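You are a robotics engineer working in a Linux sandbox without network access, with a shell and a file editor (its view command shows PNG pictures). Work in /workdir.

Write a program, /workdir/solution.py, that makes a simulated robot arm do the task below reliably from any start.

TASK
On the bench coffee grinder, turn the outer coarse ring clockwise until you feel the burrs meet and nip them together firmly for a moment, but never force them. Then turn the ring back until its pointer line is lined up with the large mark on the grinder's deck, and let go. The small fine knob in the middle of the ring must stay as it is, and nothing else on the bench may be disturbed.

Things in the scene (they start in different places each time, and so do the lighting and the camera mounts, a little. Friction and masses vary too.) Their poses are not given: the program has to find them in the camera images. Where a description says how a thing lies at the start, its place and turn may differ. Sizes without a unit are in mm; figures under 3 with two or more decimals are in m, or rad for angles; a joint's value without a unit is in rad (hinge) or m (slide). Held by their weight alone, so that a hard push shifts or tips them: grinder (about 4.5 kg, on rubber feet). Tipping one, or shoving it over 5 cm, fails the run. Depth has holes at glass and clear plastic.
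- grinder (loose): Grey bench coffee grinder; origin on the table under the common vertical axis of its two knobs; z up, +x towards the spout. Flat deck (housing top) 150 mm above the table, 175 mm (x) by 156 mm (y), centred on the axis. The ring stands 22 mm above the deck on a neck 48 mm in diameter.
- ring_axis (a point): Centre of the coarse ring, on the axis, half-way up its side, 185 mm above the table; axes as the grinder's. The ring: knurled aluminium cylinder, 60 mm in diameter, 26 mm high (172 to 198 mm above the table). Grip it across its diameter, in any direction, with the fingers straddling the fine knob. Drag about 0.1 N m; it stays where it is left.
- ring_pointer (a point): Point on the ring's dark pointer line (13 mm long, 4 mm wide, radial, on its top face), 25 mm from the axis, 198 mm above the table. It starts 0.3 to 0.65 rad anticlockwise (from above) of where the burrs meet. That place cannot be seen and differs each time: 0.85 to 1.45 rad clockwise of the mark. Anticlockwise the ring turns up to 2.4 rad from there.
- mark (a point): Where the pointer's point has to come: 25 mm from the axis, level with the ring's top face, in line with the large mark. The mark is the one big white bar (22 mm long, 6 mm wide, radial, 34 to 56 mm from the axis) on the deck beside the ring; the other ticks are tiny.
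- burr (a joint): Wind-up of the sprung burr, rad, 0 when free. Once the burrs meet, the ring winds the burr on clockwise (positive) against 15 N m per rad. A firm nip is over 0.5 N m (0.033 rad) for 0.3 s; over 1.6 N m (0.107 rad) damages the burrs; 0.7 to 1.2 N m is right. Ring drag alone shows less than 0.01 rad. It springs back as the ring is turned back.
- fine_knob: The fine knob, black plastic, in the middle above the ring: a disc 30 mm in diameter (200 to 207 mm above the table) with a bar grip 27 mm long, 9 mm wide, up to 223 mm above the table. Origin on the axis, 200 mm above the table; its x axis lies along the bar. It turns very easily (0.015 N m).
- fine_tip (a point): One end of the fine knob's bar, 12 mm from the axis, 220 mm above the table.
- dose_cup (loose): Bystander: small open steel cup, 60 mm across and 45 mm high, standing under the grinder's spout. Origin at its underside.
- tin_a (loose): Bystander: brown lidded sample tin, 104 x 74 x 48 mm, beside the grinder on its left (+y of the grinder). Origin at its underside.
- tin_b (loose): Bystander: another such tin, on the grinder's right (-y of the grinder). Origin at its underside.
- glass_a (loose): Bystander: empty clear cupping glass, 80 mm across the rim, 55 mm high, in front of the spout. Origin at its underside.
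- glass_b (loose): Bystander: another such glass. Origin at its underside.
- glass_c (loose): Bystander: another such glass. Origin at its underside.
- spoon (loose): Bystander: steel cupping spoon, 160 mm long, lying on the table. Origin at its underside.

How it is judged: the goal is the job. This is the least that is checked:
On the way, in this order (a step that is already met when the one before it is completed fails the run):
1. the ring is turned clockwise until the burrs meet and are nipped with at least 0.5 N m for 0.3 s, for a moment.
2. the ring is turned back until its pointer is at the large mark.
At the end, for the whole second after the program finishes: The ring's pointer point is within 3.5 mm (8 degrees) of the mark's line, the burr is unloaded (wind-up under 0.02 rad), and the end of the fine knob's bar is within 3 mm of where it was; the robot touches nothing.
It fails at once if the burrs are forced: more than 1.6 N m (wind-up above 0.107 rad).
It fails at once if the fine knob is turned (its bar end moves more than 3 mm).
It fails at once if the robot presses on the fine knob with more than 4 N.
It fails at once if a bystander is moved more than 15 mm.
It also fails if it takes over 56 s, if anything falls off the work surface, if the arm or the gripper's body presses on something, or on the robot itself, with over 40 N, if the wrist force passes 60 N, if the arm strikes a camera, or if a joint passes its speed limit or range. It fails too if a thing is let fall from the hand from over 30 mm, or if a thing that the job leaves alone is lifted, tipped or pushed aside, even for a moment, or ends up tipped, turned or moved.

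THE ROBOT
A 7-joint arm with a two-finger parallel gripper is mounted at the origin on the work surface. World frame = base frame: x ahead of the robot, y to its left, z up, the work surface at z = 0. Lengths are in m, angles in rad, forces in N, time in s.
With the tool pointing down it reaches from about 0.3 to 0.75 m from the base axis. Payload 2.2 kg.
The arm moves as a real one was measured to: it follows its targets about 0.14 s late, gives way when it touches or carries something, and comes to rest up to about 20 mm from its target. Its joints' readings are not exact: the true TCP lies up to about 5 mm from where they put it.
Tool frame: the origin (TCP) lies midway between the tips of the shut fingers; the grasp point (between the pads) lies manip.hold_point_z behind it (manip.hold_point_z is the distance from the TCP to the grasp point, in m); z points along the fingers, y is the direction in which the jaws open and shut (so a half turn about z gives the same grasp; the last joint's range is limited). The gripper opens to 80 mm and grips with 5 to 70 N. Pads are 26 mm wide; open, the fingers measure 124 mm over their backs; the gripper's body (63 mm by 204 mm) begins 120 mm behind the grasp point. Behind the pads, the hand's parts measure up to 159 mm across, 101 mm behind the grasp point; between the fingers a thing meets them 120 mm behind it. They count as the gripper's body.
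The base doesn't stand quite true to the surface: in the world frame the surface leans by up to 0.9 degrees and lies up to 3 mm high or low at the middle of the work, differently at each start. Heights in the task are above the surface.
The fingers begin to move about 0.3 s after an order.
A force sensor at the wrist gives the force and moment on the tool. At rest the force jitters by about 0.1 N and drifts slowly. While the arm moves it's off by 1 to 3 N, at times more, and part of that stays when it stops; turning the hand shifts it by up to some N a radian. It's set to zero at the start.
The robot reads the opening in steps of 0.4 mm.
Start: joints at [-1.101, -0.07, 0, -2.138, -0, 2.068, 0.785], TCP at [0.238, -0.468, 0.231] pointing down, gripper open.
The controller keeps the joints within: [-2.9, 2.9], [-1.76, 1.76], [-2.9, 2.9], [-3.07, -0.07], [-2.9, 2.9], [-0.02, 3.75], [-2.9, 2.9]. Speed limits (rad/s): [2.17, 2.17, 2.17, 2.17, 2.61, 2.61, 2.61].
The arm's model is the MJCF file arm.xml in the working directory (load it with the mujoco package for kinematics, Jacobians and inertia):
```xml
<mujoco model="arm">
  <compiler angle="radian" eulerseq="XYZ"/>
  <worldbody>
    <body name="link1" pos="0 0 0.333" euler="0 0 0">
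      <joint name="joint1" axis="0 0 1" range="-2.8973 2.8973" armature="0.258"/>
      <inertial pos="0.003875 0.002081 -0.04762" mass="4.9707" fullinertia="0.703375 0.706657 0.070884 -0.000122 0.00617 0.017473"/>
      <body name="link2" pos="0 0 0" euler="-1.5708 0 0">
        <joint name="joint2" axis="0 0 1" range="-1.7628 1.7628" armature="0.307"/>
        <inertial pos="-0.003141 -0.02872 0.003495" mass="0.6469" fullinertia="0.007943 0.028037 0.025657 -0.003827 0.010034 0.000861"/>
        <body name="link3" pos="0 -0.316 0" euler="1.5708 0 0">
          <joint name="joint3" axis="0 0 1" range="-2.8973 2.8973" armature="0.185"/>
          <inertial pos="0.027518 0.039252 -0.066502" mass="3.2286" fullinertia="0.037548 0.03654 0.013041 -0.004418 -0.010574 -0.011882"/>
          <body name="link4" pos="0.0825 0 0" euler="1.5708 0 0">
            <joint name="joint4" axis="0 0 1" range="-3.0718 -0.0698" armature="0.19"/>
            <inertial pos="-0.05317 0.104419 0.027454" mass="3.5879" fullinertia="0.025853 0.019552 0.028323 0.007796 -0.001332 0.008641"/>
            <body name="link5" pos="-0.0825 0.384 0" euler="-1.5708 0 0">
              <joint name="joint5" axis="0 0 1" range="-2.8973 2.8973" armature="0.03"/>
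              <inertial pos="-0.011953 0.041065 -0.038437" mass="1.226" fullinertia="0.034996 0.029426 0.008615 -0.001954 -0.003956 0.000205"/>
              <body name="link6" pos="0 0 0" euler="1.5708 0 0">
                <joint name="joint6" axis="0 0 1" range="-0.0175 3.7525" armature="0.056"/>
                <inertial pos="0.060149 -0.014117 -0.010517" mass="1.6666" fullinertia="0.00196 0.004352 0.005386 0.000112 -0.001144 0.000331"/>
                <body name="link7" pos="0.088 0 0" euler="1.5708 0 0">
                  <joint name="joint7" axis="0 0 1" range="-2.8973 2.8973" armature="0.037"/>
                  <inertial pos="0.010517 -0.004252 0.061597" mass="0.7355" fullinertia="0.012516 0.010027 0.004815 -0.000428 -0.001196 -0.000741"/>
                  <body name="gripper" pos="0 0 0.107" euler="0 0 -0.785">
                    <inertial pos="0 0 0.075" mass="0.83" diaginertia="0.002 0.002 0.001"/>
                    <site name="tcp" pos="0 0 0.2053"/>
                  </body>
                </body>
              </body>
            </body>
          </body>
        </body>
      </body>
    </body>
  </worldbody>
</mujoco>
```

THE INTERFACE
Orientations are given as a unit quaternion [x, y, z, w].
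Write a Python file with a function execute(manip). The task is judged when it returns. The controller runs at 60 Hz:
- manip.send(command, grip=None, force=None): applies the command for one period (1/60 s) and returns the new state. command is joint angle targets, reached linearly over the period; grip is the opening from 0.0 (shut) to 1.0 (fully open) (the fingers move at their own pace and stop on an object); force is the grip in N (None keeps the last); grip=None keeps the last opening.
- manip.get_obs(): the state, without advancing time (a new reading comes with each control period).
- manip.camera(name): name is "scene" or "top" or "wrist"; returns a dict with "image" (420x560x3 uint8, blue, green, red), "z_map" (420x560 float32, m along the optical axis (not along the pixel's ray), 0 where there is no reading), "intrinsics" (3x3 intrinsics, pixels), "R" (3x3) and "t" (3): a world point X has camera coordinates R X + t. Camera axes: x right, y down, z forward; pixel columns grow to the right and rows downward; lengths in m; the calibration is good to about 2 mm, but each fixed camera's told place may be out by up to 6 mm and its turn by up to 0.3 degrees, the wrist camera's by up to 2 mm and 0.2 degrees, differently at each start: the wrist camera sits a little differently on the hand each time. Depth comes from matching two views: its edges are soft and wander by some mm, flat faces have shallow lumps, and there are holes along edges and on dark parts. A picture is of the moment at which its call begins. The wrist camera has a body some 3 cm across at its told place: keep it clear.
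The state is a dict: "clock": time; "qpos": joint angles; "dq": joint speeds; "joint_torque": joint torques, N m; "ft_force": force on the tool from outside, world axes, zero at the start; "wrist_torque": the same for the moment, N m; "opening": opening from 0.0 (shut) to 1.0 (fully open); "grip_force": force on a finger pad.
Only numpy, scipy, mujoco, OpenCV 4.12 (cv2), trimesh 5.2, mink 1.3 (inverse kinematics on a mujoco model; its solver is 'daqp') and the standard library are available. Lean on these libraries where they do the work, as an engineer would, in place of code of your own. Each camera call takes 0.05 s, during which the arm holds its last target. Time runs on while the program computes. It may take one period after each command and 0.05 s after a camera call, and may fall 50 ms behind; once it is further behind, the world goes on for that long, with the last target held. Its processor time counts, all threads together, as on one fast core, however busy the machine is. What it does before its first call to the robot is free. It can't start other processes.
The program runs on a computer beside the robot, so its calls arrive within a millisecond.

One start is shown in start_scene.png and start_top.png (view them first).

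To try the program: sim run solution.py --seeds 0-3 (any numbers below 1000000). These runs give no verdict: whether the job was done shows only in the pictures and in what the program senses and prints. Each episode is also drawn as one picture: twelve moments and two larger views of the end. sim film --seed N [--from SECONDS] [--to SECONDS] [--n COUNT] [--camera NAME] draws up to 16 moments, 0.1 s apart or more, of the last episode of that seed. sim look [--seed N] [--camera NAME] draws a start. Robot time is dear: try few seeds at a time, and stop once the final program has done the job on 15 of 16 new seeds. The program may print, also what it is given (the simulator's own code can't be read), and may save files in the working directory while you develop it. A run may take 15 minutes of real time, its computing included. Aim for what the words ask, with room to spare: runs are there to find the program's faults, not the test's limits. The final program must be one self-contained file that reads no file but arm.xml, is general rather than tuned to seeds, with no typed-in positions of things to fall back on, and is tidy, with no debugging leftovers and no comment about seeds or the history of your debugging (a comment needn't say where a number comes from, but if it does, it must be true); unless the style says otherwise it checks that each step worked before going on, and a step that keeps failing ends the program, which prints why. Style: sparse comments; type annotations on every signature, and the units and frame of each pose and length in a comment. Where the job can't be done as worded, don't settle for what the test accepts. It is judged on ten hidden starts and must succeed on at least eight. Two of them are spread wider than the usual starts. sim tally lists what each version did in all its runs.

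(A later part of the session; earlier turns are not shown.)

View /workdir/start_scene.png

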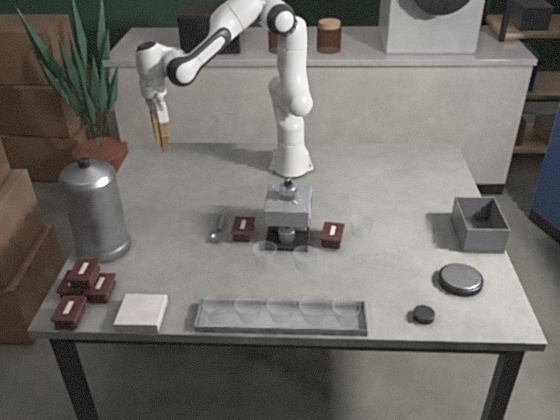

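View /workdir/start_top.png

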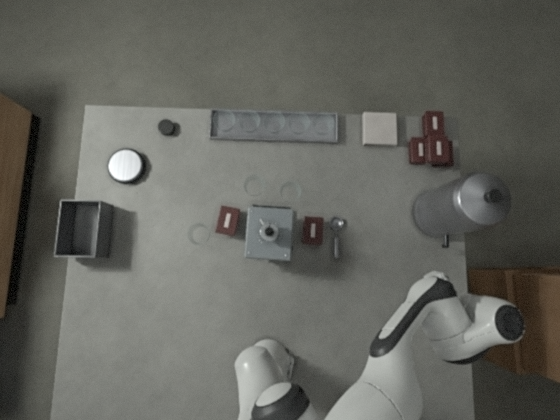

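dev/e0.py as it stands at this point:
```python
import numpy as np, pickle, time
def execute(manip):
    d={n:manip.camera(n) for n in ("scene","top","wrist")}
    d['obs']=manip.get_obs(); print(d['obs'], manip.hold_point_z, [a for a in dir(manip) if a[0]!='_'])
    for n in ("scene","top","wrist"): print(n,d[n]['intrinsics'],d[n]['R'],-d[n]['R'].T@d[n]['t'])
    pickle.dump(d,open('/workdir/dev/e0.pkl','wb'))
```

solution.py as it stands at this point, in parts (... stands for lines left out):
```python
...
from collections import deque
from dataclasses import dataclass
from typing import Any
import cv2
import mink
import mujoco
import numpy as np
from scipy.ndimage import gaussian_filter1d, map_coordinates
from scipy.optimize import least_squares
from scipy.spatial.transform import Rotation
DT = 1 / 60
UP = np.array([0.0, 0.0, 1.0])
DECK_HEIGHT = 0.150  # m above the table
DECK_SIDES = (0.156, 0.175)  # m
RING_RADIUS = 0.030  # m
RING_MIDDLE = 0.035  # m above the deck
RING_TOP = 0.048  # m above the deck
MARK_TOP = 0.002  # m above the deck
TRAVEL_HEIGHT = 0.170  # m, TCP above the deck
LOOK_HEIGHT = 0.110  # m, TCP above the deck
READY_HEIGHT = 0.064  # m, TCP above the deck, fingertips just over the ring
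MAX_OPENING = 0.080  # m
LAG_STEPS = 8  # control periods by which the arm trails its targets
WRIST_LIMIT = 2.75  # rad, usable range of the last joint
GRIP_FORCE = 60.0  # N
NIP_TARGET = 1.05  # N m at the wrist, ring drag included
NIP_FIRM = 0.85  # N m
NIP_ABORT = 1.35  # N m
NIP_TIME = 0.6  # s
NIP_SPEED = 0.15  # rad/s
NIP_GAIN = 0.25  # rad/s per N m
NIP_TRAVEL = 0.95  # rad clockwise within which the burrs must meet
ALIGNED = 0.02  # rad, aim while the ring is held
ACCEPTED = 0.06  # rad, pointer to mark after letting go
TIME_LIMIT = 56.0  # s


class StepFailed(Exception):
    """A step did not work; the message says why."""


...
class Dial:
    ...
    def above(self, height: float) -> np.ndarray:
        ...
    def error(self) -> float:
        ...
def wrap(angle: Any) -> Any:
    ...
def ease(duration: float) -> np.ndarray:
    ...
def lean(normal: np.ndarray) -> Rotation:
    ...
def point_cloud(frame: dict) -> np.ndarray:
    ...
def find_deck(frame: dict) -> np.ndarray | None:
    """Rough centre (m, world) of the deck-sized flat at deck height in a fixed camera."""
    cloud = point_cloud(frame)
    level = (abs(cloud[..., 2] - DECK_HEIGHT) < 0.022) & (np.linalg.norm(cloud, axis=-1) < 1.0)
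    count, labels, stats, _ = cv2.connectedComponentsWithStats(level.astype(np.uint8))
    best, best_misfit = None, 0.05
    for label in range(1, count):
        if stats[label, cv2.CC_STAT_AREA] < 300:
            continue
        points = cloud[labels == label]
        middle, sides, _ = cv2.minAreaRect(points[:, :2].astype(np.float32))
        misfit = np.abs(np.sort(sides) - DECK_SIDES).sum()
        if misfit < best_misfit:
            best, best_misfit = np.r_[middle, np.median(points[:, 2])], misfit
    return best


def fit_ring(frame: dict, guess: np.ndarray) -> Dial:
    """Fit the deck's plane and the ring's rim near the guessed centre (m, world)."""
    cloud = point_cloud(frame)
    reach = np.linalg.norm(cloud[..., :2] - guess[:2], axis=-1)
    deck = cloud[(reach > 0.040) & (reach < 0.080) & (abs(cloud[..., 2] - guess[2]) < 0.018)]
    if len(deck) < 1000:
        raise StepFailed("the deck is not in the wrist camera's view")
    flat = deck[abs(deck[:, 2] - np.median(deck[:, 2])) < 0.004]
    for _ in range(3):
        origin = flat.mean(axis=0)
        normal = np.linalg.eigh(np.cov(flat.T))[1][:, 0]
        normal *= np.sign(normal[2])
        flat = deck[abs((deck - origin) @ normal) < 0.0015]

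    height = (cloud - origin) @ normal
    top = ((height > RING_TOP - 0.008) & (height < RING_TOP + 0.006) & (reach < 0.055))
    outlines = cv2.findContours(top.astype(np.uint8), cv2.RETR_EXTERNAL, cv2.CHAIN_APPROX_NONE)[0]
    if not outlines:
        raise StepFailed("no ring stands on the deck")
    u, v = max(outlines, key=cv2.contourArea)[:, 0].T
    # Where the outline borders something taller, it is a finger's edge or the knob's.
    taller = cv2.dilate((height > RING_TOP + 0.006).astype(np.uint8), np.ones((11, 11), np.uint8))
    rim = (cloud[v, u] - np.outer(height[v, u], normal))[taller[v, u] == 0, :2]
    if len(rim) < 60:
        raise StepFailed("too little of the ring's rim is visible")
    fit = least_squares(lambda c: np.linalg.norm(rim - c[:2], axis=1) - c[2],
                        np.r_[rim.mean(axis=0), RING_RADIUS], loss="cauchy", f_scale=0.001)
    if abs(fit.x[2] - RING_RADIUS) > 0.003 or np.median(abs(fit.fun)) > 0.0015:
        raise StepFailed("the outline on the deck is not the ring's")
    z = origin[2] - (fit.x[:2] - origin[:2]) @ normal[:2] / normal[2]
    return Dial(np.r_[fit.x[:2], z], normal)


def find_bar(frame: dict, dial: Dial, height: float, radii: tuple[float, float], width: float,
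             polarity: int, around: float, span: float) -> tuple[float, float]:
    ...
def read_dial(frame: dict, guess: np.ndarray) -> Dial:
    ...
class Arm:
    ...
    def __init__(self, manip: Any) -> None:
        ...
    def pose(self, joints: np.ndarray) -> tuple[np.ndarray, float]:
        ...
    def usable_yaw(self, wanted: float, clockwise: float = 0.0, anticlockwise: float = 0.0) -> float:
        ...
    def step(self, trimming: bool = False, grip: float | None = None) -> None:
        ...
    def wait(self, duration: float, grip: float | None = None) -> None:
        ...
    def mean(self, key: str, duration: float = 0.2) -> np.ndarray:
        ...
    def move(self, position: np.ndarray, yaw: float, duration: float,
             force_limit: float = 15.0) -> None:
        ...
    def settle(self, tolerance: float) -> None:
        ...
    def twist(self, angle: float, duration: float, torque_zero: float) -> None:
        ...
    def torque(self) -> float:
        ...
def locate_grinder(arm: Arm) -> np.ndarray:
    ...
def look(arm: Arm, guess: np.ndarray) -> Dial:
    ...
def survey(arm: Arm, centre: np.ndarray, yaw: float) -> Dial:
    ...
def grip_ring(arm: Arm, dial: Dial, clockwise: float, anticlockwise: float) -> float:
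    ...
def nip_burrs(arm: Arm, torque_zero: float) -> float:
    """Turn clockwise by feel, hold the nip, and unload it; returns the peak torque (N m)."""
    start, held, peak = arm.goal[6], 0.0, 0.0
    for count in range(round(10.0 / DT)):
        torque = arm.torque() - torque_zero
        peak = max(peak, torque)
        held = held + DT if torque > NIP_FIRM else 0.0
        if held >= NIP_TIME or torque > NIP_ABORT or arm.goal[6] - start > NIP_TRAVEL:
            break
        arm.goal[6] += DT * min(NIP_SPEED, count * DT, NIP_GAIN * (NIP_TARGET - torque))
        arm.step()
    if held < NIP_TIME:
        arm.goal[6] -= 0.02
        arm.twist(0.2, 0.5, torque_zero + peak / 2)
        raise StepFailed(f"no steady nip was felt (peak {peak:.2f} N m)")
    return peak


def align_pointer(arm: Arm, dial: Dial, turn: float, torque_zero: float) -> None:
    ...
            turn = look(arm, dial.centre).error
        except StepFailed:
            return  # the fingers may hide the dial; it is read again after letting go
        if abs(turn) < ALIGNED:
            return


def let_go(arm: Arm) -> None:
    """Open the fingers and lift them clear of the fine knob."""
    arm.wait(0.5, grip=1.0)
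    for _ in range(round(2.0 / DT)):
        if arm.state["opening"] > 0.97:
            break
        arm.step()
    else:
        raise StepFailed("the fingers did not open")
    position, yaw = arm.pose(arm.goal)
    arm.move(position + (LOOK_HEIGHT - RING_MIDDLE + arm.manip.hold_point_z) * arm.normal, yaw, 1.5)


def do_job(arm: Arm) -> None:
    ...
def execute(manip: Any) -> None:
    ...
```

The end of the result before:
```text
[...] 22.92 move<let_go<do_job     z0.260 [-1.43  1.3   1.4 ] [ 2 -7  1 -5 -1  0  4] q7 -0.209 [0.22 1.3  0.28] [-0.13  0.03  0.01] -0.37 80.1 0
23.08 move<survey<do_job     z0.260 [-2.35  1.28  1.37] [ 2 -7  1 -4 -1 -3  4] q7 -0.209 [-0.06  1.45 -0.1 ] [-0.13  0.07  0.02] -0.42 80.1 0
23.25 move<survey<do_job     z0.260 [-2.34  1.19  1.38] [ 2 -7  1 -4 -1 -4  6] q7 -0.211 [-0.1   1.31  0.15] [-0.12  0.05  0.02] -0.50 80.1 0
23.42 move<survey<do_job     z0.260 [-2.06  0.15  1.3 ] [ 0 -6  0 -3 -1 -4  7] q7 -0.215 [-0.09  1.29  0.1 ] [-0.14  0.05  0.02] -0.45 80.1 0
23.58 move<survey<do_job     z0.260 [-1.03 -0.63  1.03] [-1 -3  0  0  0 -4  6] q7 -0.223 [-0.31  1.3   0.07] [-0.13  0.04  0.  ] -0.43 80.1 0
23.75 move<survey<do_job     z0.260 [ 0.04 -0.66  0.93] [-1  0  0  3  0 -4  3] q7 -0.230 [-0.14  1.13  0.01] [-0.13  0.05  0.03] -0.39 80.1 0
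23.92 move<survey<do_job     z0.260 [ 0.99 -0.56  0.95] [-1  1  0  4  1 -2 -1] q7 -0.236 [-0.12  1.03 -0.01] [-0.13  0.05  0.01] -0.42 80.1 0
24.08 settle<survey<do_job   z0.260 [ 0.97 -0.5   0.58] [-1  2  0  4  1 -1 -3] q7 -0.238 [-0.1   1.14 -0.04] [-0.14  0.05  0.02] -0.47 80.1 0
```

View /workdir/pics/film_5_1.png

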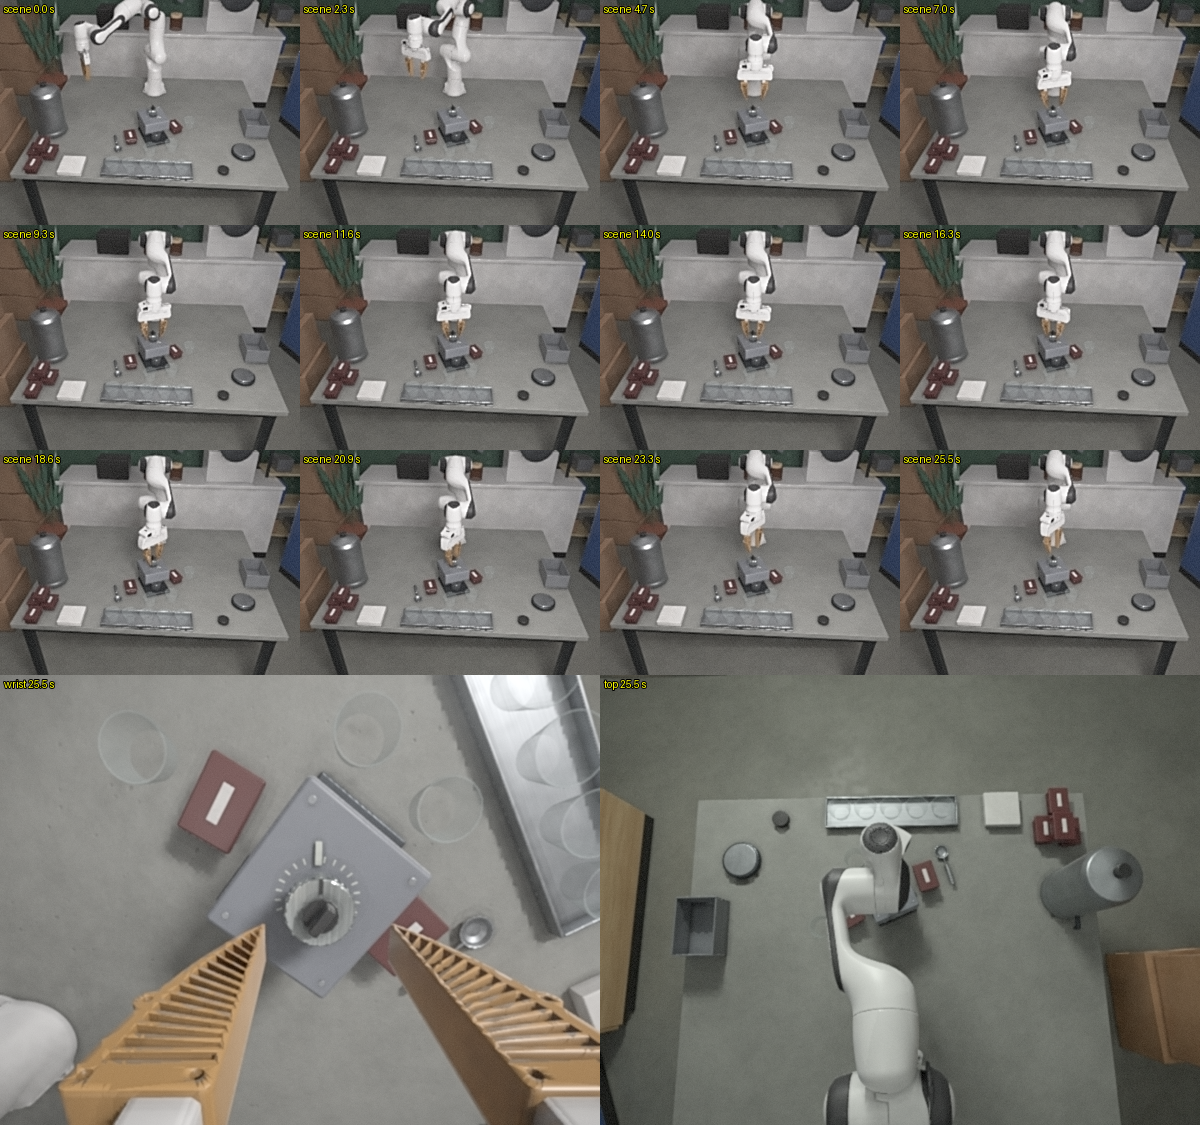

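```bash
cd /workdir; python - <<'E'
s=open('solution.py').read()
def rep(a,b):
    global s
    assert s.count(a)==1,a
    s=s.replace(a,b)
rep('''    """Turn clockwise by feel, hold the nip, and unload it; returns the peak torque (N m)."""''','''    """Turn clockwise by feel and hold the nip for a moment; returns the peak torque (N m)."""''')
rep('''        arm.goal[6] -= 0.02
        arm.twist(0.2, 0.5, torque_zero + peak / 2)
''','''        for _ in range(12):  # unload at once
            arm.goal[6] -= DT
            arm.step()
''')
a=s.index('def let_go');s=s[:a]+'''def let_go(arm: Arm, centre: np.ndarray) -> None:
    """Open the fingers and lift them clear of the knobs above the deck's centre (m, world)."""
    arm.wait(0.5, grip=1.0)
    for _ in range(round(2.0 / DT)):
        if arm.state["opening"] > 0.97:
            break
        arm.step()
    else:
        raise StepFailed("the fingers did not open")
    position, yaw = arm.pose(arm.goal)
    rise = LOOK_HEIGHT - (position - centre) @ arm.normal
    arm.move(position + rise * arm.normal, yaw, 1.5)


def do_job(arm: Arm) -> None:
    centre = locate_grinder(arm)
    position, yaw = arm.pose(arm.goal)
    arm.move(np.r_[position[:2], centre[2] + TRAVEL_HEIGHT], yaw, 0.9)
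    yaw = float(np.arctan2(centre[1], centre[0]))
    arm.move(centre + TRAVEL_HEIGHT * UP, yaw, 2.5)
    dial = survey(arm, centre, yaw)
    print(f"pointer starts {dial.error:.2f} rad clockwise of the mark")

    nipped = False
    while True:
        trouble = ""
        try:
            turn = dial.error
            room = abs(turn) + 0.2
            torque_zero = grip_ring(arm, dial, room if nipped else NIP_TRAVEL, room)
            if not nipped:
                gripped_at = arm.state["qpos"][6]
                peak = nip_burrs(arm, torque_zero)
                wound = arm.state["qpos"][6] - gripped_at
                nipped, turn = True, turn + wound
                print(f"burrs nipped at {peak:.2f} N m after {wound:.2f} rad")
            align_pointer(arm, dial, turn, torque_zero)
        except StepFailed as failure:
            trouble = str(failure)
        let_go(arm, dial.centre)

        dial = survey(arm, dial.centre, dial.mark)
        result = f"pointer {np.degrees(dial.error):.1f} degrees clockwise of the mark"
        if nipped and abs(dial.error) < ACCEPTED:
            print(f"done: {result}")
            return
        if arm.state["clock"] > LAST_TRY:
            raise StepFailed(trouble or result)
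        print(f"trying again: {trouble or result}")


def execute(manip: Any) -> None:
    try:
        do_job(Arm(manip))
    except StepFailed as failure:
        print(f"stopped: {failure}")
'''
rep("TIME_LIMIT = 56.0  # s","LAST_TRY = 36.0  # s, after which there is no time for another grip")
rep("top = ((height > RING_TOP - 0.008) & (height < RING_TOP + 0.006) & (reach < 0.055))","top = (height > RING_TOP - 0.008) & (height < RING_TOP + 0.006) & (reach < 0.055)")
open('solution.py','w').write(s)
E
cat > dev/t2.py <<'E'
import sys,pickle,glob;sys.path.insert(0,'.')
from solution import *
fr=pickle.load(open('dev/e0.pkl','rb'))
for n in ('scene','top'):
  cloud=point_cloud(fr[n]);level=(abs(cloud[...,2]-.15)<.022)&(np.linalg.norm(cloud,axis=-1)<1)
  c,l,s,_=cv2.connectedComponentsWithStats(level.astype('u1'))
  for i in range(1,c):
    if s[i,4]>100: print(n,s[i,4],cv2.minAreaRect(cloud[l==i][:,:2].astype('f4')))
E
python dev/t2.py
cat > dev/t3.py <<'E'
import sys,pickle,glob;sys.path.insert(0,'.')
from solution import *
for tag in sys.argv[1:]:
    log,fr=pickle.load(open(f'dev/log_{tag}.pkl','rb'));g=find_deck(fr[0][2]);print(tag,g.round(3))
    for n,i,f in fr[1:]:
        try:
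            d=read_dial(f,g)
            m=find_bar(f,d,MARK_TOP,(.037,.054),.006,1,0,3.4)[1];m2=find_bar(f,d,MARK_TOP,(.037,.054),.006,1,d.mark+np.pi,2.9)[1]
            p=find_bar(f,d,RING_TOP,(.019,.028),.004,-1,d.pointer,.3)[1];p2=find_bar(f,d,RING_TOP,(.019,.028),.004,-1,d.pointer+np.pi,2.85)[1]
            print('  %5.1f'%log[i-1]['clock'],d.centre.round(4),'mark %.3f ptr %.3f err %.3f | %.2f/%.2f %.2f/%.2f'%(d.mark,d.pointer,d.error,m,m2,p,p2))
        except StepFailed as e: print('  ',e)
E
python dev/t3.py 1a634557 bc4e60fb
```

```text
scene 223 ((0.022603046149015427, 0.004755392670631409), (0.10146257281303406, 0.06761441379785538), 86.20924377441406)
scene 1390 ((0.46171873807907104, 0.0036086291074752808), (0.1660587191581726, 0.23332303762435913), 65.02037811279297)
scene 613 ((0.568015456199646, -0.6012524366378784), (0.11545585840940475, 0.18455682694911957), 45.0922737121582)
top 298 ((0.5298668146133423, -0.5829183459281921), (0.16546539962291718, 0.0583018995821476), 18.26654052734375)
top 1921 ((0.4913654327392578, -0.008625127375125885), (0.1559772938489914, 0.17592109739780426), 69.53530883789062)
1a634557 [ 0.49  -0.008  0.152]
    4.6 [ 0.4854 -0.0067  0.1528] mark 0.276 ptr -0.274 err 0.550 | 0.35/0.01 0.80/0.02
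    4.6 [ 0.4855 -0.0068  0.1527] mark 0.277 ptr -0.270 err 0.547 | 0.35/0.01 0.81/0.02
    7.4 [ 0.4852 -0.0077  0.1528] mark 0.286 ptr -0.252 err 0.538 | 0.34/0.01 0.83/0.02
   18.3 [ 0.4851 -0.0093  0.1527] mark 0.277 ptr 0.271 err 0.006 | 0.35/0.00 0.86/0.02
   18.3 [ 0.4852 -0.0093  0.1527] mark 0.278 ptr 0.273 err 0.005 | 0.35/0.00 0.86/0.02
   22.0 [ 0.4858 -0.007   0.1527] mark 0.272 ptr 0.265 err 0.007 | 0.38/0.01 0.82/0.04
   22.0 [ 0.4856 -0.007   0.1528] mark 0.271 ptr 0.266 err 0.005 | 0.39/0.01 0.82/0.04
bc4e60fb [0.546 0.024 0.144]
    4.8 [0.5528 0.0192 0.149 ] mark 1.042 ptr 0.329 err 0.714 | 0.33/0.01 0.58/0.01
    4.8 [0.5529 0.0192 0.1489] mark 1.044 ptr 0.331 err 0.713 | 0.33/0.01 0.58/0.01
    7.4 [0.553  0.0185 0.149 ] mark 1.043 ptr 0.319 err 0.724 | 0.32/0.02 0.58/0.00
   19.7 [0.5531 0.017  0.149 ] mark 1.027 ptr 1.059 err -0.031 | 0.33/0.00 0.52/0.00
   19.7 [0.5531 0.0168 0.149 ] mark 1.028 ptr 1.062 err -0.033 | 0.34/0.00 0.53/0.00
   20.8 [0.5529 0.0168 0.149 ] mark 1.027 ptr 1.039 err -0.012 | 0.33/0.01 0.51/0.00
   20.8 [0.5531 0.0171 0.149 ] mark 1.029 ptr 1.039 err -0.010 | 0.33/0.01 0.51/0.00
   24.1 [0.5526 0.019  0.149 ] mark 1.027 ptr 1.028 err -0.002 | 0.34/0.01 0.52/0.01
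   24.1 [0.5526 0.0189 0.149 ] mark 1.029 ptr 1.032 err -0.004 | 0.33/0.02 0.51/0.00
```

```bash
cd /workdir; cat > dev/t2.py <<'E'
import sys,pickle,glob;sys.path.insert(0,'.')
from solution import *
fr=pickle.load(open('dev/e0.pkl','rb'))
for n in ('scene','top'):
 for tol in (.004,.006,.01):
  cloud=point_cloud(fr[n]);level=(abs(cloud[...,2]-.15)<.022)&(np.linalg.norm(cloud,axis=-1)<1)
  c,l,s,_=cv2.connectedComponentsWithStats(level.astype('u1'))
  for i in range(1,c):
    if s[i,4]>300:
      p=cloud[l==i];q=p[abs(p[:,2]-np.median(p[:,2]))<tol];print(n,tol,s[i,4],len(q),np.round(cv2.minAreaRect(q[:,:2].astype('f4'))[:2],3).ravel(),np.median(p,0).round(3))
      if tol==.01:
        r=np.linalg.norm(cloud[...,:2]-np.median(p,0)[:2],axis=-1);k=cloud[(r<.06)&(cloud[...,2]>np.median(p[:,2])+.03)];print('   knob',len(k),np.median(k,0),k[:,2].max() if len(k) else 0)
E
python dev/t2.py
```

```text
scene 0.004 1390 574 [0.481 0.003 0.147 0.185] [0.519 0.009 0.156]
scene 0.004 613 110 [ 0.579 -0.598  0.09   0.17 ] [ 0.617 -0.592  0.149]
scene 0.006 1390 777 [0.483 0.002 0.148 0.189] [0.519 0.009 0.156]
scene 0.006 613 167 [ 0.579 -0.598  0.09   0.17 ] [ 0.617 -0.592  0.149]
scene 0.01 1390 1033 [0.48  0.001 0.156 0.192] [0.519 0.009 0.156]
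   knob 174 [ 0.495112   -0.00387207  0.20558793] 0.22414787016685403
scene 0.01 613 284 [ 0.579 -0.6    0.099  0.171] [ 0.617 -0.592  0.149]
   knob 1630 [ 0.61261493 -0.5974079   0.26380675] 0.3328211606471529
top 0.004 1921 1515 [ 0.489 -0.008  0.148  0.166] [ 0.483 -0.008  0.152]
top 0.006 1921 1693 [ 0.49  -0.008  0.149  0.17 ] [ 0.483 -0.008  0.152]
top 0.01 1921 1797 [ 0.491 -0.009  0.153  0.171] [ 0.483 -0.008  0.152]
   knob 262 [ 0.48773689 -0.01053659  0.20024393] 0.22477181508554558
```

```bash
cd /workdir; python - <<'E'
s=open('solution.py').read()
a='''        points = cloud[labels == label]
'''
s=s.replace(a,a+'''        points = points[abs(points[:, 2] - np.median(points[:, 2])) < 0.008]
''')
open('solution.py','w').write(s)
E
python -c "
import pickle;from solution import *
f=pickle.load(open('dev/e0.pkl','rb'));print(find_deck(f['scene']),find_deck(f['top']))"
cat > dev/audit.py <<'E'
import sys,pickle,glob;sys.path.insert(0,'.')
from solution import *
tiles=[]
def bar(f,d):
    P=point_cloud(f)-d.centre;h=P@d.normal;Q=(P-h[...,None]*d.normal)[...,:2];Q=Q[(h>.067)&(h<.08)&(np.linalg.norm(Q,axis=-1)<.02)]
    v=np.linalg.eigh(np.cov(Q.T))[1][:,1];return np.arctan2(v[1],v[0])
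for tag in sys.argv[1:]:
    log,fr=pickle.load(open(f'dev/log_{tag}.pkl','rb'));g=find_deck(fr[0][2]);M=[];ds=[]
    for n,i,f in fr[1:]:
        try:
            d=read_dial(f,g);ds.append((f,d))
            M.append([find_bar(f,d,MARK_TOP,(.037,.054),.006,1,0,3.4)[1],-find_bar(f,d,MARK_TOP,(.037,.054),.006,1,d.mark+np.pi,2.9)[1],find_bar(f,d,RING_TOP,(.019,.028),.004,-1,d.pointer,.3)[1],-find_bar(f,d,RING_TOP,(.019,.028),.004,-1,d.pointer+np.pi,2.85)[1]])
        except StepFailed as e: print('  ',i,e)
    z=np.mean([o['wrist_torque']@d.normal for o in log if o['who'].startswith('mean')]);T=np.array([o['wrist_torque']@d.normal-z for o in log])
    drag=np.median([t for t,o in zip(T,log) if o['who'].startswith('nip')][20:80])
    a,b=ds[0],ds[-1]
    print(tag,a[1].centre.round(3),'mark %.2f'%a[1].mark,'contr',np.abs(np.min(M,0)).round(2),'drag %.2f burr %.2f t>.5 %.1fs'%(drag,T.max()-drag,(T-drag>.5).sum()/60),'knob %.1f deg'%np.degrees(wrap(2*(bar(*a)-bar(*b)))/2),'shift %.1f mm'%(1e3*np.linalg.norm(a[1].centre-b[1].centre)),'gap %.1f'%(80*min(o['opening'] for o in log)))
    col=[]
    for f,d in (a,b):
        s=np.linspace(.06,-.06,200);X,Y=np.meshgrid(s,s,indexing='ij');n=d.normal
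        W=d.above(.048)+np.stack([X,Y,-(X*n[0]+Y*n[1])],-1);C=(W@f['R'].T+f['t'])@f['intrinsics'].T
        col.append(cv2.remap(f['image'],(C[...,0]/C[...,2]).astype('f4'),(C[...,1]/C[...,2]).astype('f4'),cv2.INTER_CUBIC))
    tiles.append(np.vstack(col))
cv2.imwrite('dev/a.png',np.hstack(tiles))
E
cat solution.py dev/wrap.py > dev/spy.py; sim run dev/spy.py --seeds 10-15 | tee dev/out.txt; python dev/audit.py $(awk '/tag/{print $2}' dev/out.txt)
```

View /workdir/dev/a.png

```text
[0.48125917 0.00193077 0.15782021] [ 0.48956272 -0.0079295   0.15219601]
seed 10: ran (25.23 s)
  peaks (forces smoothed over 0.04 s; joint_speed as a share of its limit): {'wrist_N': 6.27, 'joint_speed': 0.43}
  printed:
    pointer starts 0.71 rad clockwise of the mark
    burrs nipped at 1.03 N m after 0.67 rad
    done: pointer 0.6 degrees clockwise of the mark
    tag 400c4bad
seed 11: ran (22.8 s, 0.05 s of it while the program computed)
  peaks (forces smoothed over 0.04 s; joint_speed as a share of its limit): {'wrist_N': 5.09, 'joint_speed': 0.53}
  printed:
    pointer starts 0.62 rad clockwise of the mark
    burrs nipped at 1.02 N m after 0.42 rad
    done: pointer -0.1 degrees clockwise of the mark
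    tag f0d3b39c
seed 12: ran (24.13 s)
  peaks (forces smoothed over 0.04 s; joint_speed as a share of its limit): {'wrist_N': 6.46, 'joint_speed': 0.58}
  printed:
    pointer starts 0.85 rad clockwise of the mark
    burrs nipped at 1.02 N m after 0.45 rad
    done: pointer 0.1 degrees clockwise of the mark
    tag 2f218e20
seed 13: ran (23.08 s)
  peaks (forces smoothed over 0.04 s; joint_speed as a share of its limit): {'wrist_N': 6.87, 'joint_speed': 0.58}
  printed:
    pointer starts 0.55 rad clockwise of the mark
    burrs nipped at 1.03 N m after 0.42 rad
    done: pointer -0.2 degrees clockwise of the mark
    tag 8154bf63
seed 14: ran (23.07 s)
  peaks (forces smoothed over 0.04 s; joint_speed as a share of its limit): {'wrist_N': 1.66, 'joint_speed': 0.53}
  printed:
    pointer starts 0.58 rad clockwise of the mark
    burrs nipped at 1.03 N m after 0.50 rad
    done: pointer -0.7 degrees clockwise of the mark
    tag b46b46be
seed 15: ran (27.13 s)
  peaks (forces smoothed over 0.04 s; joint_speed as a share of its limit): {'wrist_N': 5.75, 'joint_speed': 0.49}
  printed:
    pointer starts 0.75 rad clockwise of the mark
    burrs nipped at 1.02 N m after 0.65 rad
    done: pointer -0.7 degrees clockwise of the mark
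    tag 71e1d430
seed 10 drawn, picture: /workdir/pics/film_11_10.png
seed 11 drawn, picture: /workdir/pics/film_11_11.png
seed 12 drawn, picture: /workdir/pics/film_11_12.png
seed 13 drawn, picture: /workdir/pics/film_11_13.png
seed 14 drawn, picture: /workdir/pics/film_11_14.png
seed 15 drawn, picture: /workdir/pics/film_11_15.png
6 run
400c4bad [0.553 0.033 0.15 ] mark 0.35 contr [0.38 0.01 0.57 0.06] drag 0.10 burr 0.93 t>.5 1.5s knob 1.7 deg shift 0.2 mm gap 56.5
f0d3b39c [0.431 0.095 0.147] mark 0.33 contr [0.38 0.01 0.67 0.08] drag 0.11 burr 0.92 t>.5 1.4s knob -1.1 deg shift 0.4 mm gap 56.5
2f218e20 [0.452 0.145 0.151] mark 0.35 contr [0.34 0.01 0.7  0.01] drag 0.11 burr 0.92 t>.5 1.4s knob 2.0 deg shift 0.3 mm gap 56.5
8154bf63 [0.484 0.152 0.15 ] mark 0.40 contr [0.29 0.01 0.59 0.07] drag 0.11 burr 0.94 t>.5 1.4s knob 0.1 deg shift 0.2 mm gap 56.5
b46b46be [0.56 0.13 0.15] mark 0.58 contr [0.33 0.01 0.42 0.02] drag 0.11 burr 0.94 t>.5 1.4s knob 1.2 deg shift 0.2 mm gap 56.5
71e1d430 [0.476 0.032 0.148] mark -0.02 contr [0.38 0.   0.56 0.05] drag 0.11 burr 0.93 t>.5 1.5s knob -1.2 deg shift 0.2 mm gap 56.5
```

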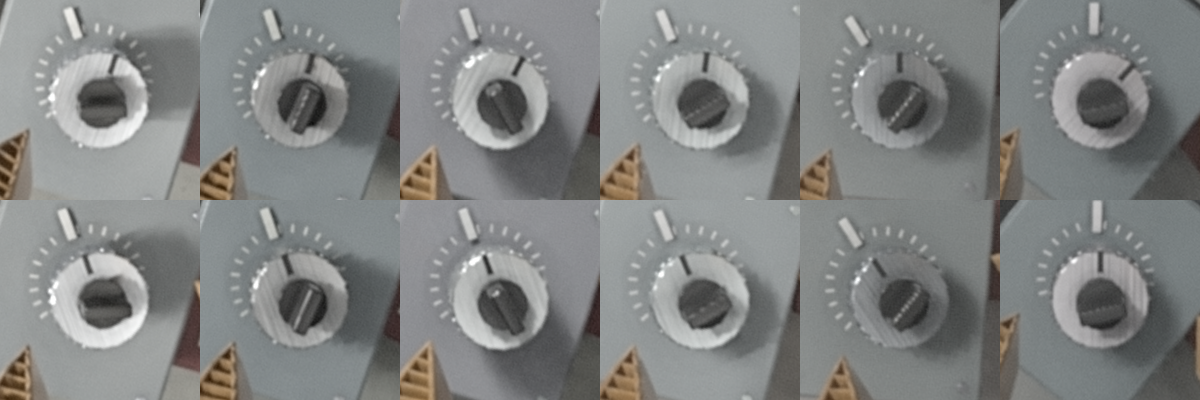

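```bash
cd /workdir; cat > dev/f1.py <<'E'

_s,_a=survey,align_pointer;_n=[0,0]
def survey(arm,c,yaw):
    _n[0]+=1
    return _s(arm,c,yaw+(2.9 if _n[0]==1 else 0))
def align_pointer(arm,dial,turn,z):
    _n[1]+=1
    if _n[1]==1: arm.twist(turn+.25,2.5,z)
    else: _a(arm,dial,turn,z)
E
cat > dev/f2.py <<'E'

_b=nip_burrs;_n=[0]
def nip_burrs(arm,z):
    global NIP_TRAVEL
    _n[0]+=1;keep=NIP_TRAVEL
    if _n[0]==1: NIP_TRAVEL=.15
    try: return _b(arm,z)
    finally: NIP_TRAVEL=keep
E
cat solution.py dev/f1.py dev/wrap.py > dev/fault1.py; cat solution.py dev/f2.py dev/wrap.py > dev/fault2.py
(sim run dev/fault1.py --seeds 2; sim run dev/fault2.py --seeds 3) | tee dev/out2.txt; python dev/audit.py $(awk '/tag/{print $2}' dev/out2.txt)
cat > dev/reach.py <<'E'
import sys;sys.path.insert(0,'.')
from solution import *
class F:
    def __init__(s): s.q=np.array([-1.101,-.07,0,-2.138,0,2.068,.785]);s.v=0;s.Q=[]
    def get_obs(s): return dict(qpos=s.q,dq=np.zeros(7),ft_force=np.zeros(3))
    def send(s,c,g,f): return s.get_obs()
for x,y in [(.33,0),(.35,-.25),(.35,.3),(.65,.25),(.65,-.25),(.72,0)]:
  for w in (-1.6,1.8,3.1):
    f=F();a=Arm(f);Q=[];a.step=lambda *k,**kw:Q.append(a.goal.copy())
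    try:
        p,yaw=a.pose(a.goal);a.move(np.r_[p[:2],.32],yaw,.9);yaw=np.arctan2(y,x);a.move(np.r_[x,y,.32],yaw,2.5);a.move(np.r_[x,y,.26],a.usable_yaw(yaw),1)
        yaw=a.usable_yaw(w,.95,1.3);a.move(np.r_[x,y,.214],yaw,1.2);a.move(np.r_[x,y,.166],yaw,1.6)
        print(x,y,w,a.goal.round(2),'vmax',(abs(np.diff(Q,axis=0)).max()*60).round(2))
    except StepFailed as e: print(x,y,w,e)
E
python dev/reach.py
```

```text
seed 2: ran (40.67 s, 0.05 s of it while the program computed)
  peaks (forces smoothed over 0.04 s; joint_speed as a share of its limit): {'wrist_N': 6.0, 'joint_speed': 0.58}
  printed:
    pointer starts 1.04 rad clockwise of the mark
    burrs nipped at 1.02 N m after 0.41 rad
    trying again: pointer -8.2 degrees clockwise of the mark
    done: pointer -0.4 degrees clockwise of the mark
    tag 84fd5c22
seed 2 drawn, picture: /workdir/pics/film_12_2.png
1 run
seed 3: ran (36.62 s)
  peaks (forces smoothed over 0.04 s; joint_speed as a share of its limit): {'wrist_N': 4.35, 'joint_speed': 0.57}
  printed:
    pointer starts 0.93 rad clockwise of the mark
    trying again: no steady nip was felt (peak 0.12 N m)
    burrs nipped at 1.02 N m after 0.63 rad
    done: pointer -0.9 degrees clockwise of the mark
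    tag 56073015
seed 3 drawn, picture: /workdir/pics/film_13_3.png
1 run
   432 the large mark is not visible
   432 the large mark is not visible
   432 the large mark is not visible
   432 the large mark is not visible
   432 the large mark is not visible
   506 the large mark is not visible
   506 the large mark is not visible
   506 the large mark is not visible
   506 the large mark is not visible
   506 the large mark is not visible
84fd5c22 [ 0.523 -0.047  0.148] mark 0.31 contr [0.32 0.01 0.39 0.05] drag 0.10 burr 0.93 t>.5 1.4s knob 2.9 deg shift 3.2 mm gap 56.5
56073015 [0.563 0.043 0.148] mark 0.68 contr [0.38 0.01 0.63 0.05] drag 0.11 burr 0.93 t>.5 1.5s knob -3.4 deg shift 0.7 mm gap 56.5
0.33 0 -1.6 [-0.   -0.62  0.   -2.82 -0.    2.2   1.8 ] vmax 1.5
0.33 0 1.8 [-0.   -0.62  0.   -2.82 -0.    2.2  -1.02] vmax 1.5
0.33 0 3.1 [-0.   -0.62  0.   -2.82 -0.    2.2  -1.45] vmax 1.5
0.35 -0.25 -1.6 [-0.62 -0.27  0.   -2.54 -0.    2.26  1.76] vmax 1.51
0.35 -0.25 1.8 [-0.62 -0.27  0.   -2.54 -0.    2.26 -1.45] vmax 1.5
0.35 -0.25 3.1 [-0.62 -0.27  0.   -2.54 -0.    2.26 -1.45] vmax 1.5
0.35 0.3 -1.6 [ 0.71 -0.18  0.   -2.44 -0.    2.26  1.8 ] vmax 1.7
0.35 0.3 1.8 [ 0.71 -0.18  0.   -2.44 -0.    2.26 -0.31] vmax 1.7
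0.35 0.3 3.1 [ 0.71 -0.18  0.   -2.44 -0.    2.26 -1.45] vmax 1.7
0.65 0.25 -1.6 [ 0.37  0.51 -0.   -1.5  -0.    2.01  1.8 ] vmax 1.5
0.65 0.25 1.8 [ 0.37  0.51 -0.   -1.5  -0.    2.01 -0.65] vmax 1.51
0.65 0.25 3.1 [ 0.37  0.51 -0.   -1.5  -0.    2.01 -1.45] vmax 1.5
0.65 -0.25 -1.6 [-0.37  0.51 -0.   -1.5  -0.    2.01  1.8 ] vmax 1.5
0.65 -0.25 1.8 [-0.37  0.51 -0.   -1.5  -0.    2.01 -1.38] vmax 1.5
0.65 -0.25 3.1 [-0.37  0.51 -0.   -1.5  -0.    2.01 -1.45] vmax 1.5
0.72 0 -1.6 [ 0.    0.6  -0.   -1.37 -0.    1.96  1.8 ] vmax 1.5
0.72 0 1.8 [ 0.    0.6  -0.   -1.37 -0.    1.96 -1.02] vmax 1.5
0.72 0 3.1 [ 0.    0.6  -0.   -1.37 -0.    1.96 -1.45] vmax 1.5
```

```bash
cd /workdir; sim run solution.py --seeds 500-509 | tee dev/out3.txt; python - <<'E'
import cv2,re,numpy as np
fs=re.findall(r'picture: (\S+)',open('dev/out3.txt').read())
t=[cv2.resize(cv2.imread(f)[675:1125,:600][20:330,130:490],None,fx=1,fy=1) for f in fs]
cv2.imwrite('dev/a.png',np.vstack([np.hstack(t[:5]),np.hstack(t[5:])]))
E
sim tally
```

View /workdir/dev/a.png

```text
seed 500: ran (24.8 s)
  peaks (forces smoothed over 0.04 s; joint_speed as a share of its limit): {'wrist_N': 5.43, 'joint_speed': 0.49}
  printed:
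    pointer starts 0.66 rad clockwise of the mark
    burrs nipped at 1.02 N m after 0.60 rad
    done: pointer -0.2 degrees clockwise of the mark
seed 501: ran (22.73 s)
  peaks (forces smoothed over 0.04 s; joint_speed as a share of its limit): {'wrist_N': 4.36, 'joint_speed': 0.45}
  printed:
    pointer starts 0.61 rad clockwise of the mark
    burrs nipped at 1.03 N m after 0.56 rad
    done: pointer 0.7 degrees clockwise of the mark
seed 502: ran (25.18 s)
  peaks (forces smoothed over 0.04 s; joint_speed as a share of its limit): {'wrist_N': 1.7, 'joint_speed': 0.37}
  printed:
    pointer starts 0.80 rad clockwise of the mark
    burrs nipped at 1.04 N m after 0.66 rad
    done: pointer -0.8 degrees clockwise of the mark
seed 503: ran (24.23 s)
  peaks (forces smoothed over 0.04 s; joint_speed as a share of its limit): {'wrist_N': 8.09, 'joint_speed': 0.36}
  printed:
    pointer starts 0.68 rad clockwise of the mark
    burrs nipped at 1.02 N m after 0.66 rad
    done: pointer -0.3 degrees clockwise of the mark
seed 504: ran (26.13 s)
  peaks (forces smoothed over 0.04 s; joint_speed as a share of its limit): {'wrist_N': 6.72, 'joint_speed': 0.37}
  printed:
    pointer starts 0.80 rad clockwise of the mark
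    burrs nipped at 1.02 N m after 0.59 rad
    done: pointer 0.3 degrees clockwise of the mark
seed 505: ran (22.77 s)
  peaks (forces smoothed over 0.04 s; joint_speed as a share of its limit): {'wrist_N': 4.74, 'joint_speed': 0.56}
  printed:
    pointer starts 0.56 rad clockwise of the mark
    burrs nipped at 1.01 N m after 0.41 rad
    done: pointer -0.3 degrees clockwise of the mark
seed 506: ran (23.12 s)
  peaks (forces smoothed over 0.04 s; joint_speed as a share of its limit): {'wrist_N': 2.41, 'joint_speed': 0.48}
  printed:
    pointer starts 0.74 rad clockwise of the mark
    burrs nipped at 1.03 N m after 0.44 rad
    done: pointer 0.4 degrees clockwise of the mark
seed 507: ran (24.17 s)
  peaks (forces smoothed over 0.04 s; joint_speed as a share of its limit): {'wrist_N': 2.67, 'joint_speed': 0.36}
  printed:
    pointer starts 0.34 rad clockwise of the mark
    burrs nipped at 1.02 N m after 0.66 rad
    done: pointer 0.7 degrees clockwise of the mark
seed 508: ran (25.4 s)
  peaks (forces smoothed over 0.04 s; joint_speed as a share of its limit): {'wrist_N': 10.48, 'joint_speed': 0.43}
  printed:
    pointer starts 0.78 rad clockwise of the mark
    burrs nipped at 1.02 N m after 0.58 rad
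    done: pointer -0.5 degrees clockwise of the mark
seed 509: ran (24.25 s)
  peaks (forces smoothed over 0.04 s; joint_speed as a share of its limit): {'wrist_N': 1.88, 'joint_speed': 0.45}
  printed:
    pointer starts 0.33 rad clockwise of the mark
    burrs nipped at 1.02 N m after 0.63 rad
    done: pointer 0.6 degrees clockwise of the mark
seed 500 drawn, picture: /workdir/pics/film_23_500.png
seed 501 drawn, picture: /workdir/pics/film_23_501.png
seed 502 drawn, picture: /workdir/pics/film_23_502.png
seed 503 drawn, picture: /workdir/pics/film_23_503.png
seed 504 drawn, picture: /workdir/pics/film_23_504.png
seed 505 drawn, picture: /workdir/pics/film_23_505.png
seed 506 drawn, picture: /workdir/pics/film_23_506.png
seed 507 drawn, picture: /workdir/pics/film_23_507.png
seed 508 drawn, picture: /workdir/pics/film_23_508.png
seed 509 drawn, picture: /workdir/pics/film_23_509.png
10 run
version 1, dev/e0.py: 1 runs, on seeds 0; peak wrist force 0 N, highest fall 0 mm, largest shift of a thing to be left alone 0 mm
version 2, dev/e1.py: 2 runs, on seeds 0-1; peak wrist force 1 N, highest fall 0 mm, largest shift of a thing to be left alone 0 mm
version 3, dev/spy.py: 2 runs, on seeds 0-1; peak wrist force 4 N, highest fall 0 mm, largest shift of a thing to be left alone 0 mm
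version 4, dev/spy.py: 6 runs, on seeds 10-15; peak wrist force 7 N, highest fall 0 mm, largest shift of a thing to be left alone 0 mm
version 5, dev/fault1.py: 1 runs, on seeds 2; peak wrist force 6 N, highest fall 0 mm, largest shift of a thing to be left alone 0 mm
version 6, dev/fault2.py: 1 runs, on seeds 3; peak wrist force 4 N, highest fall 0 mm, largest shift of a thing to be left alone 0 mm
version 7, solution.py as it stands: 10 runs, on seeds 500-509; peak wrist force 10 N, highest fall 0 mm, largest shift of a thing to be left alone 0 mm
```

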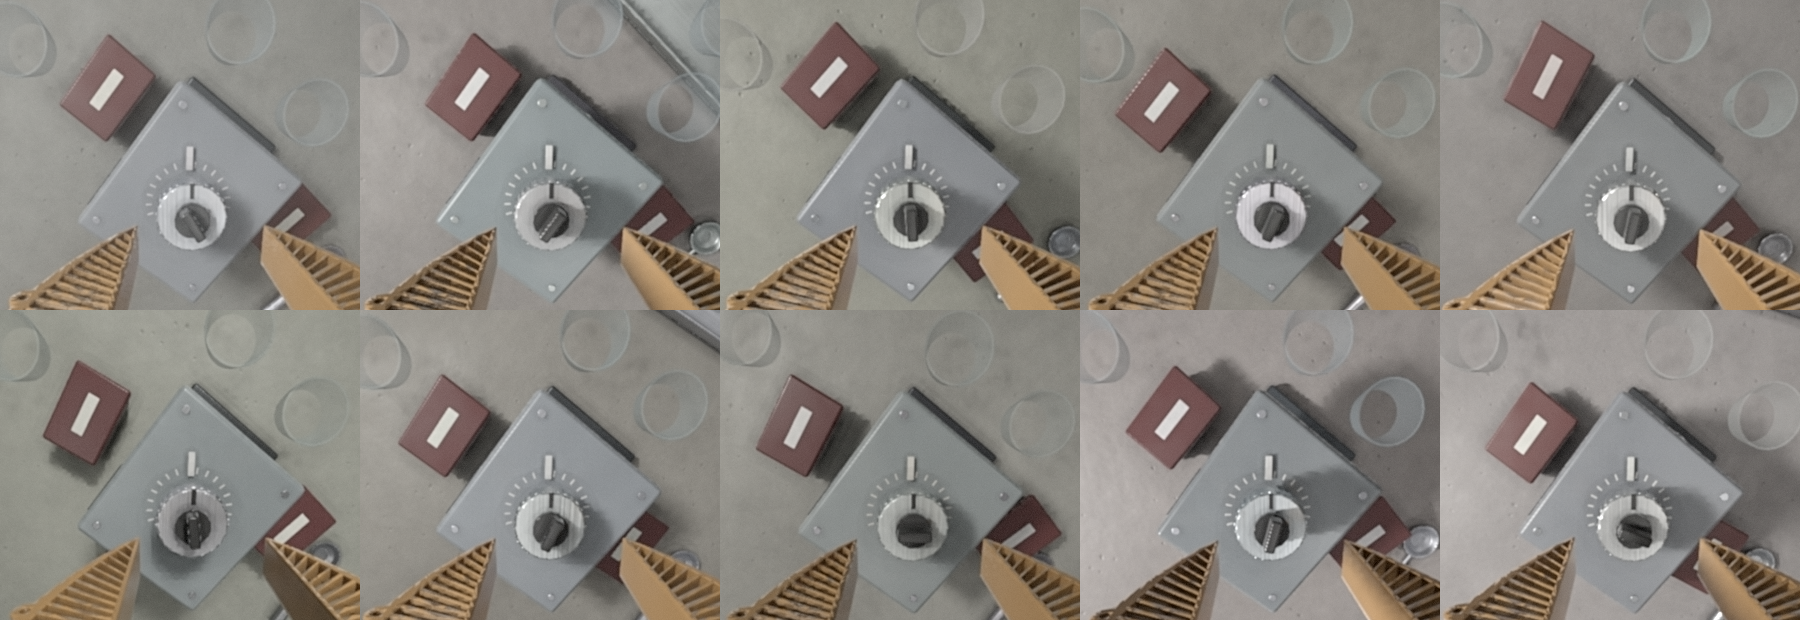

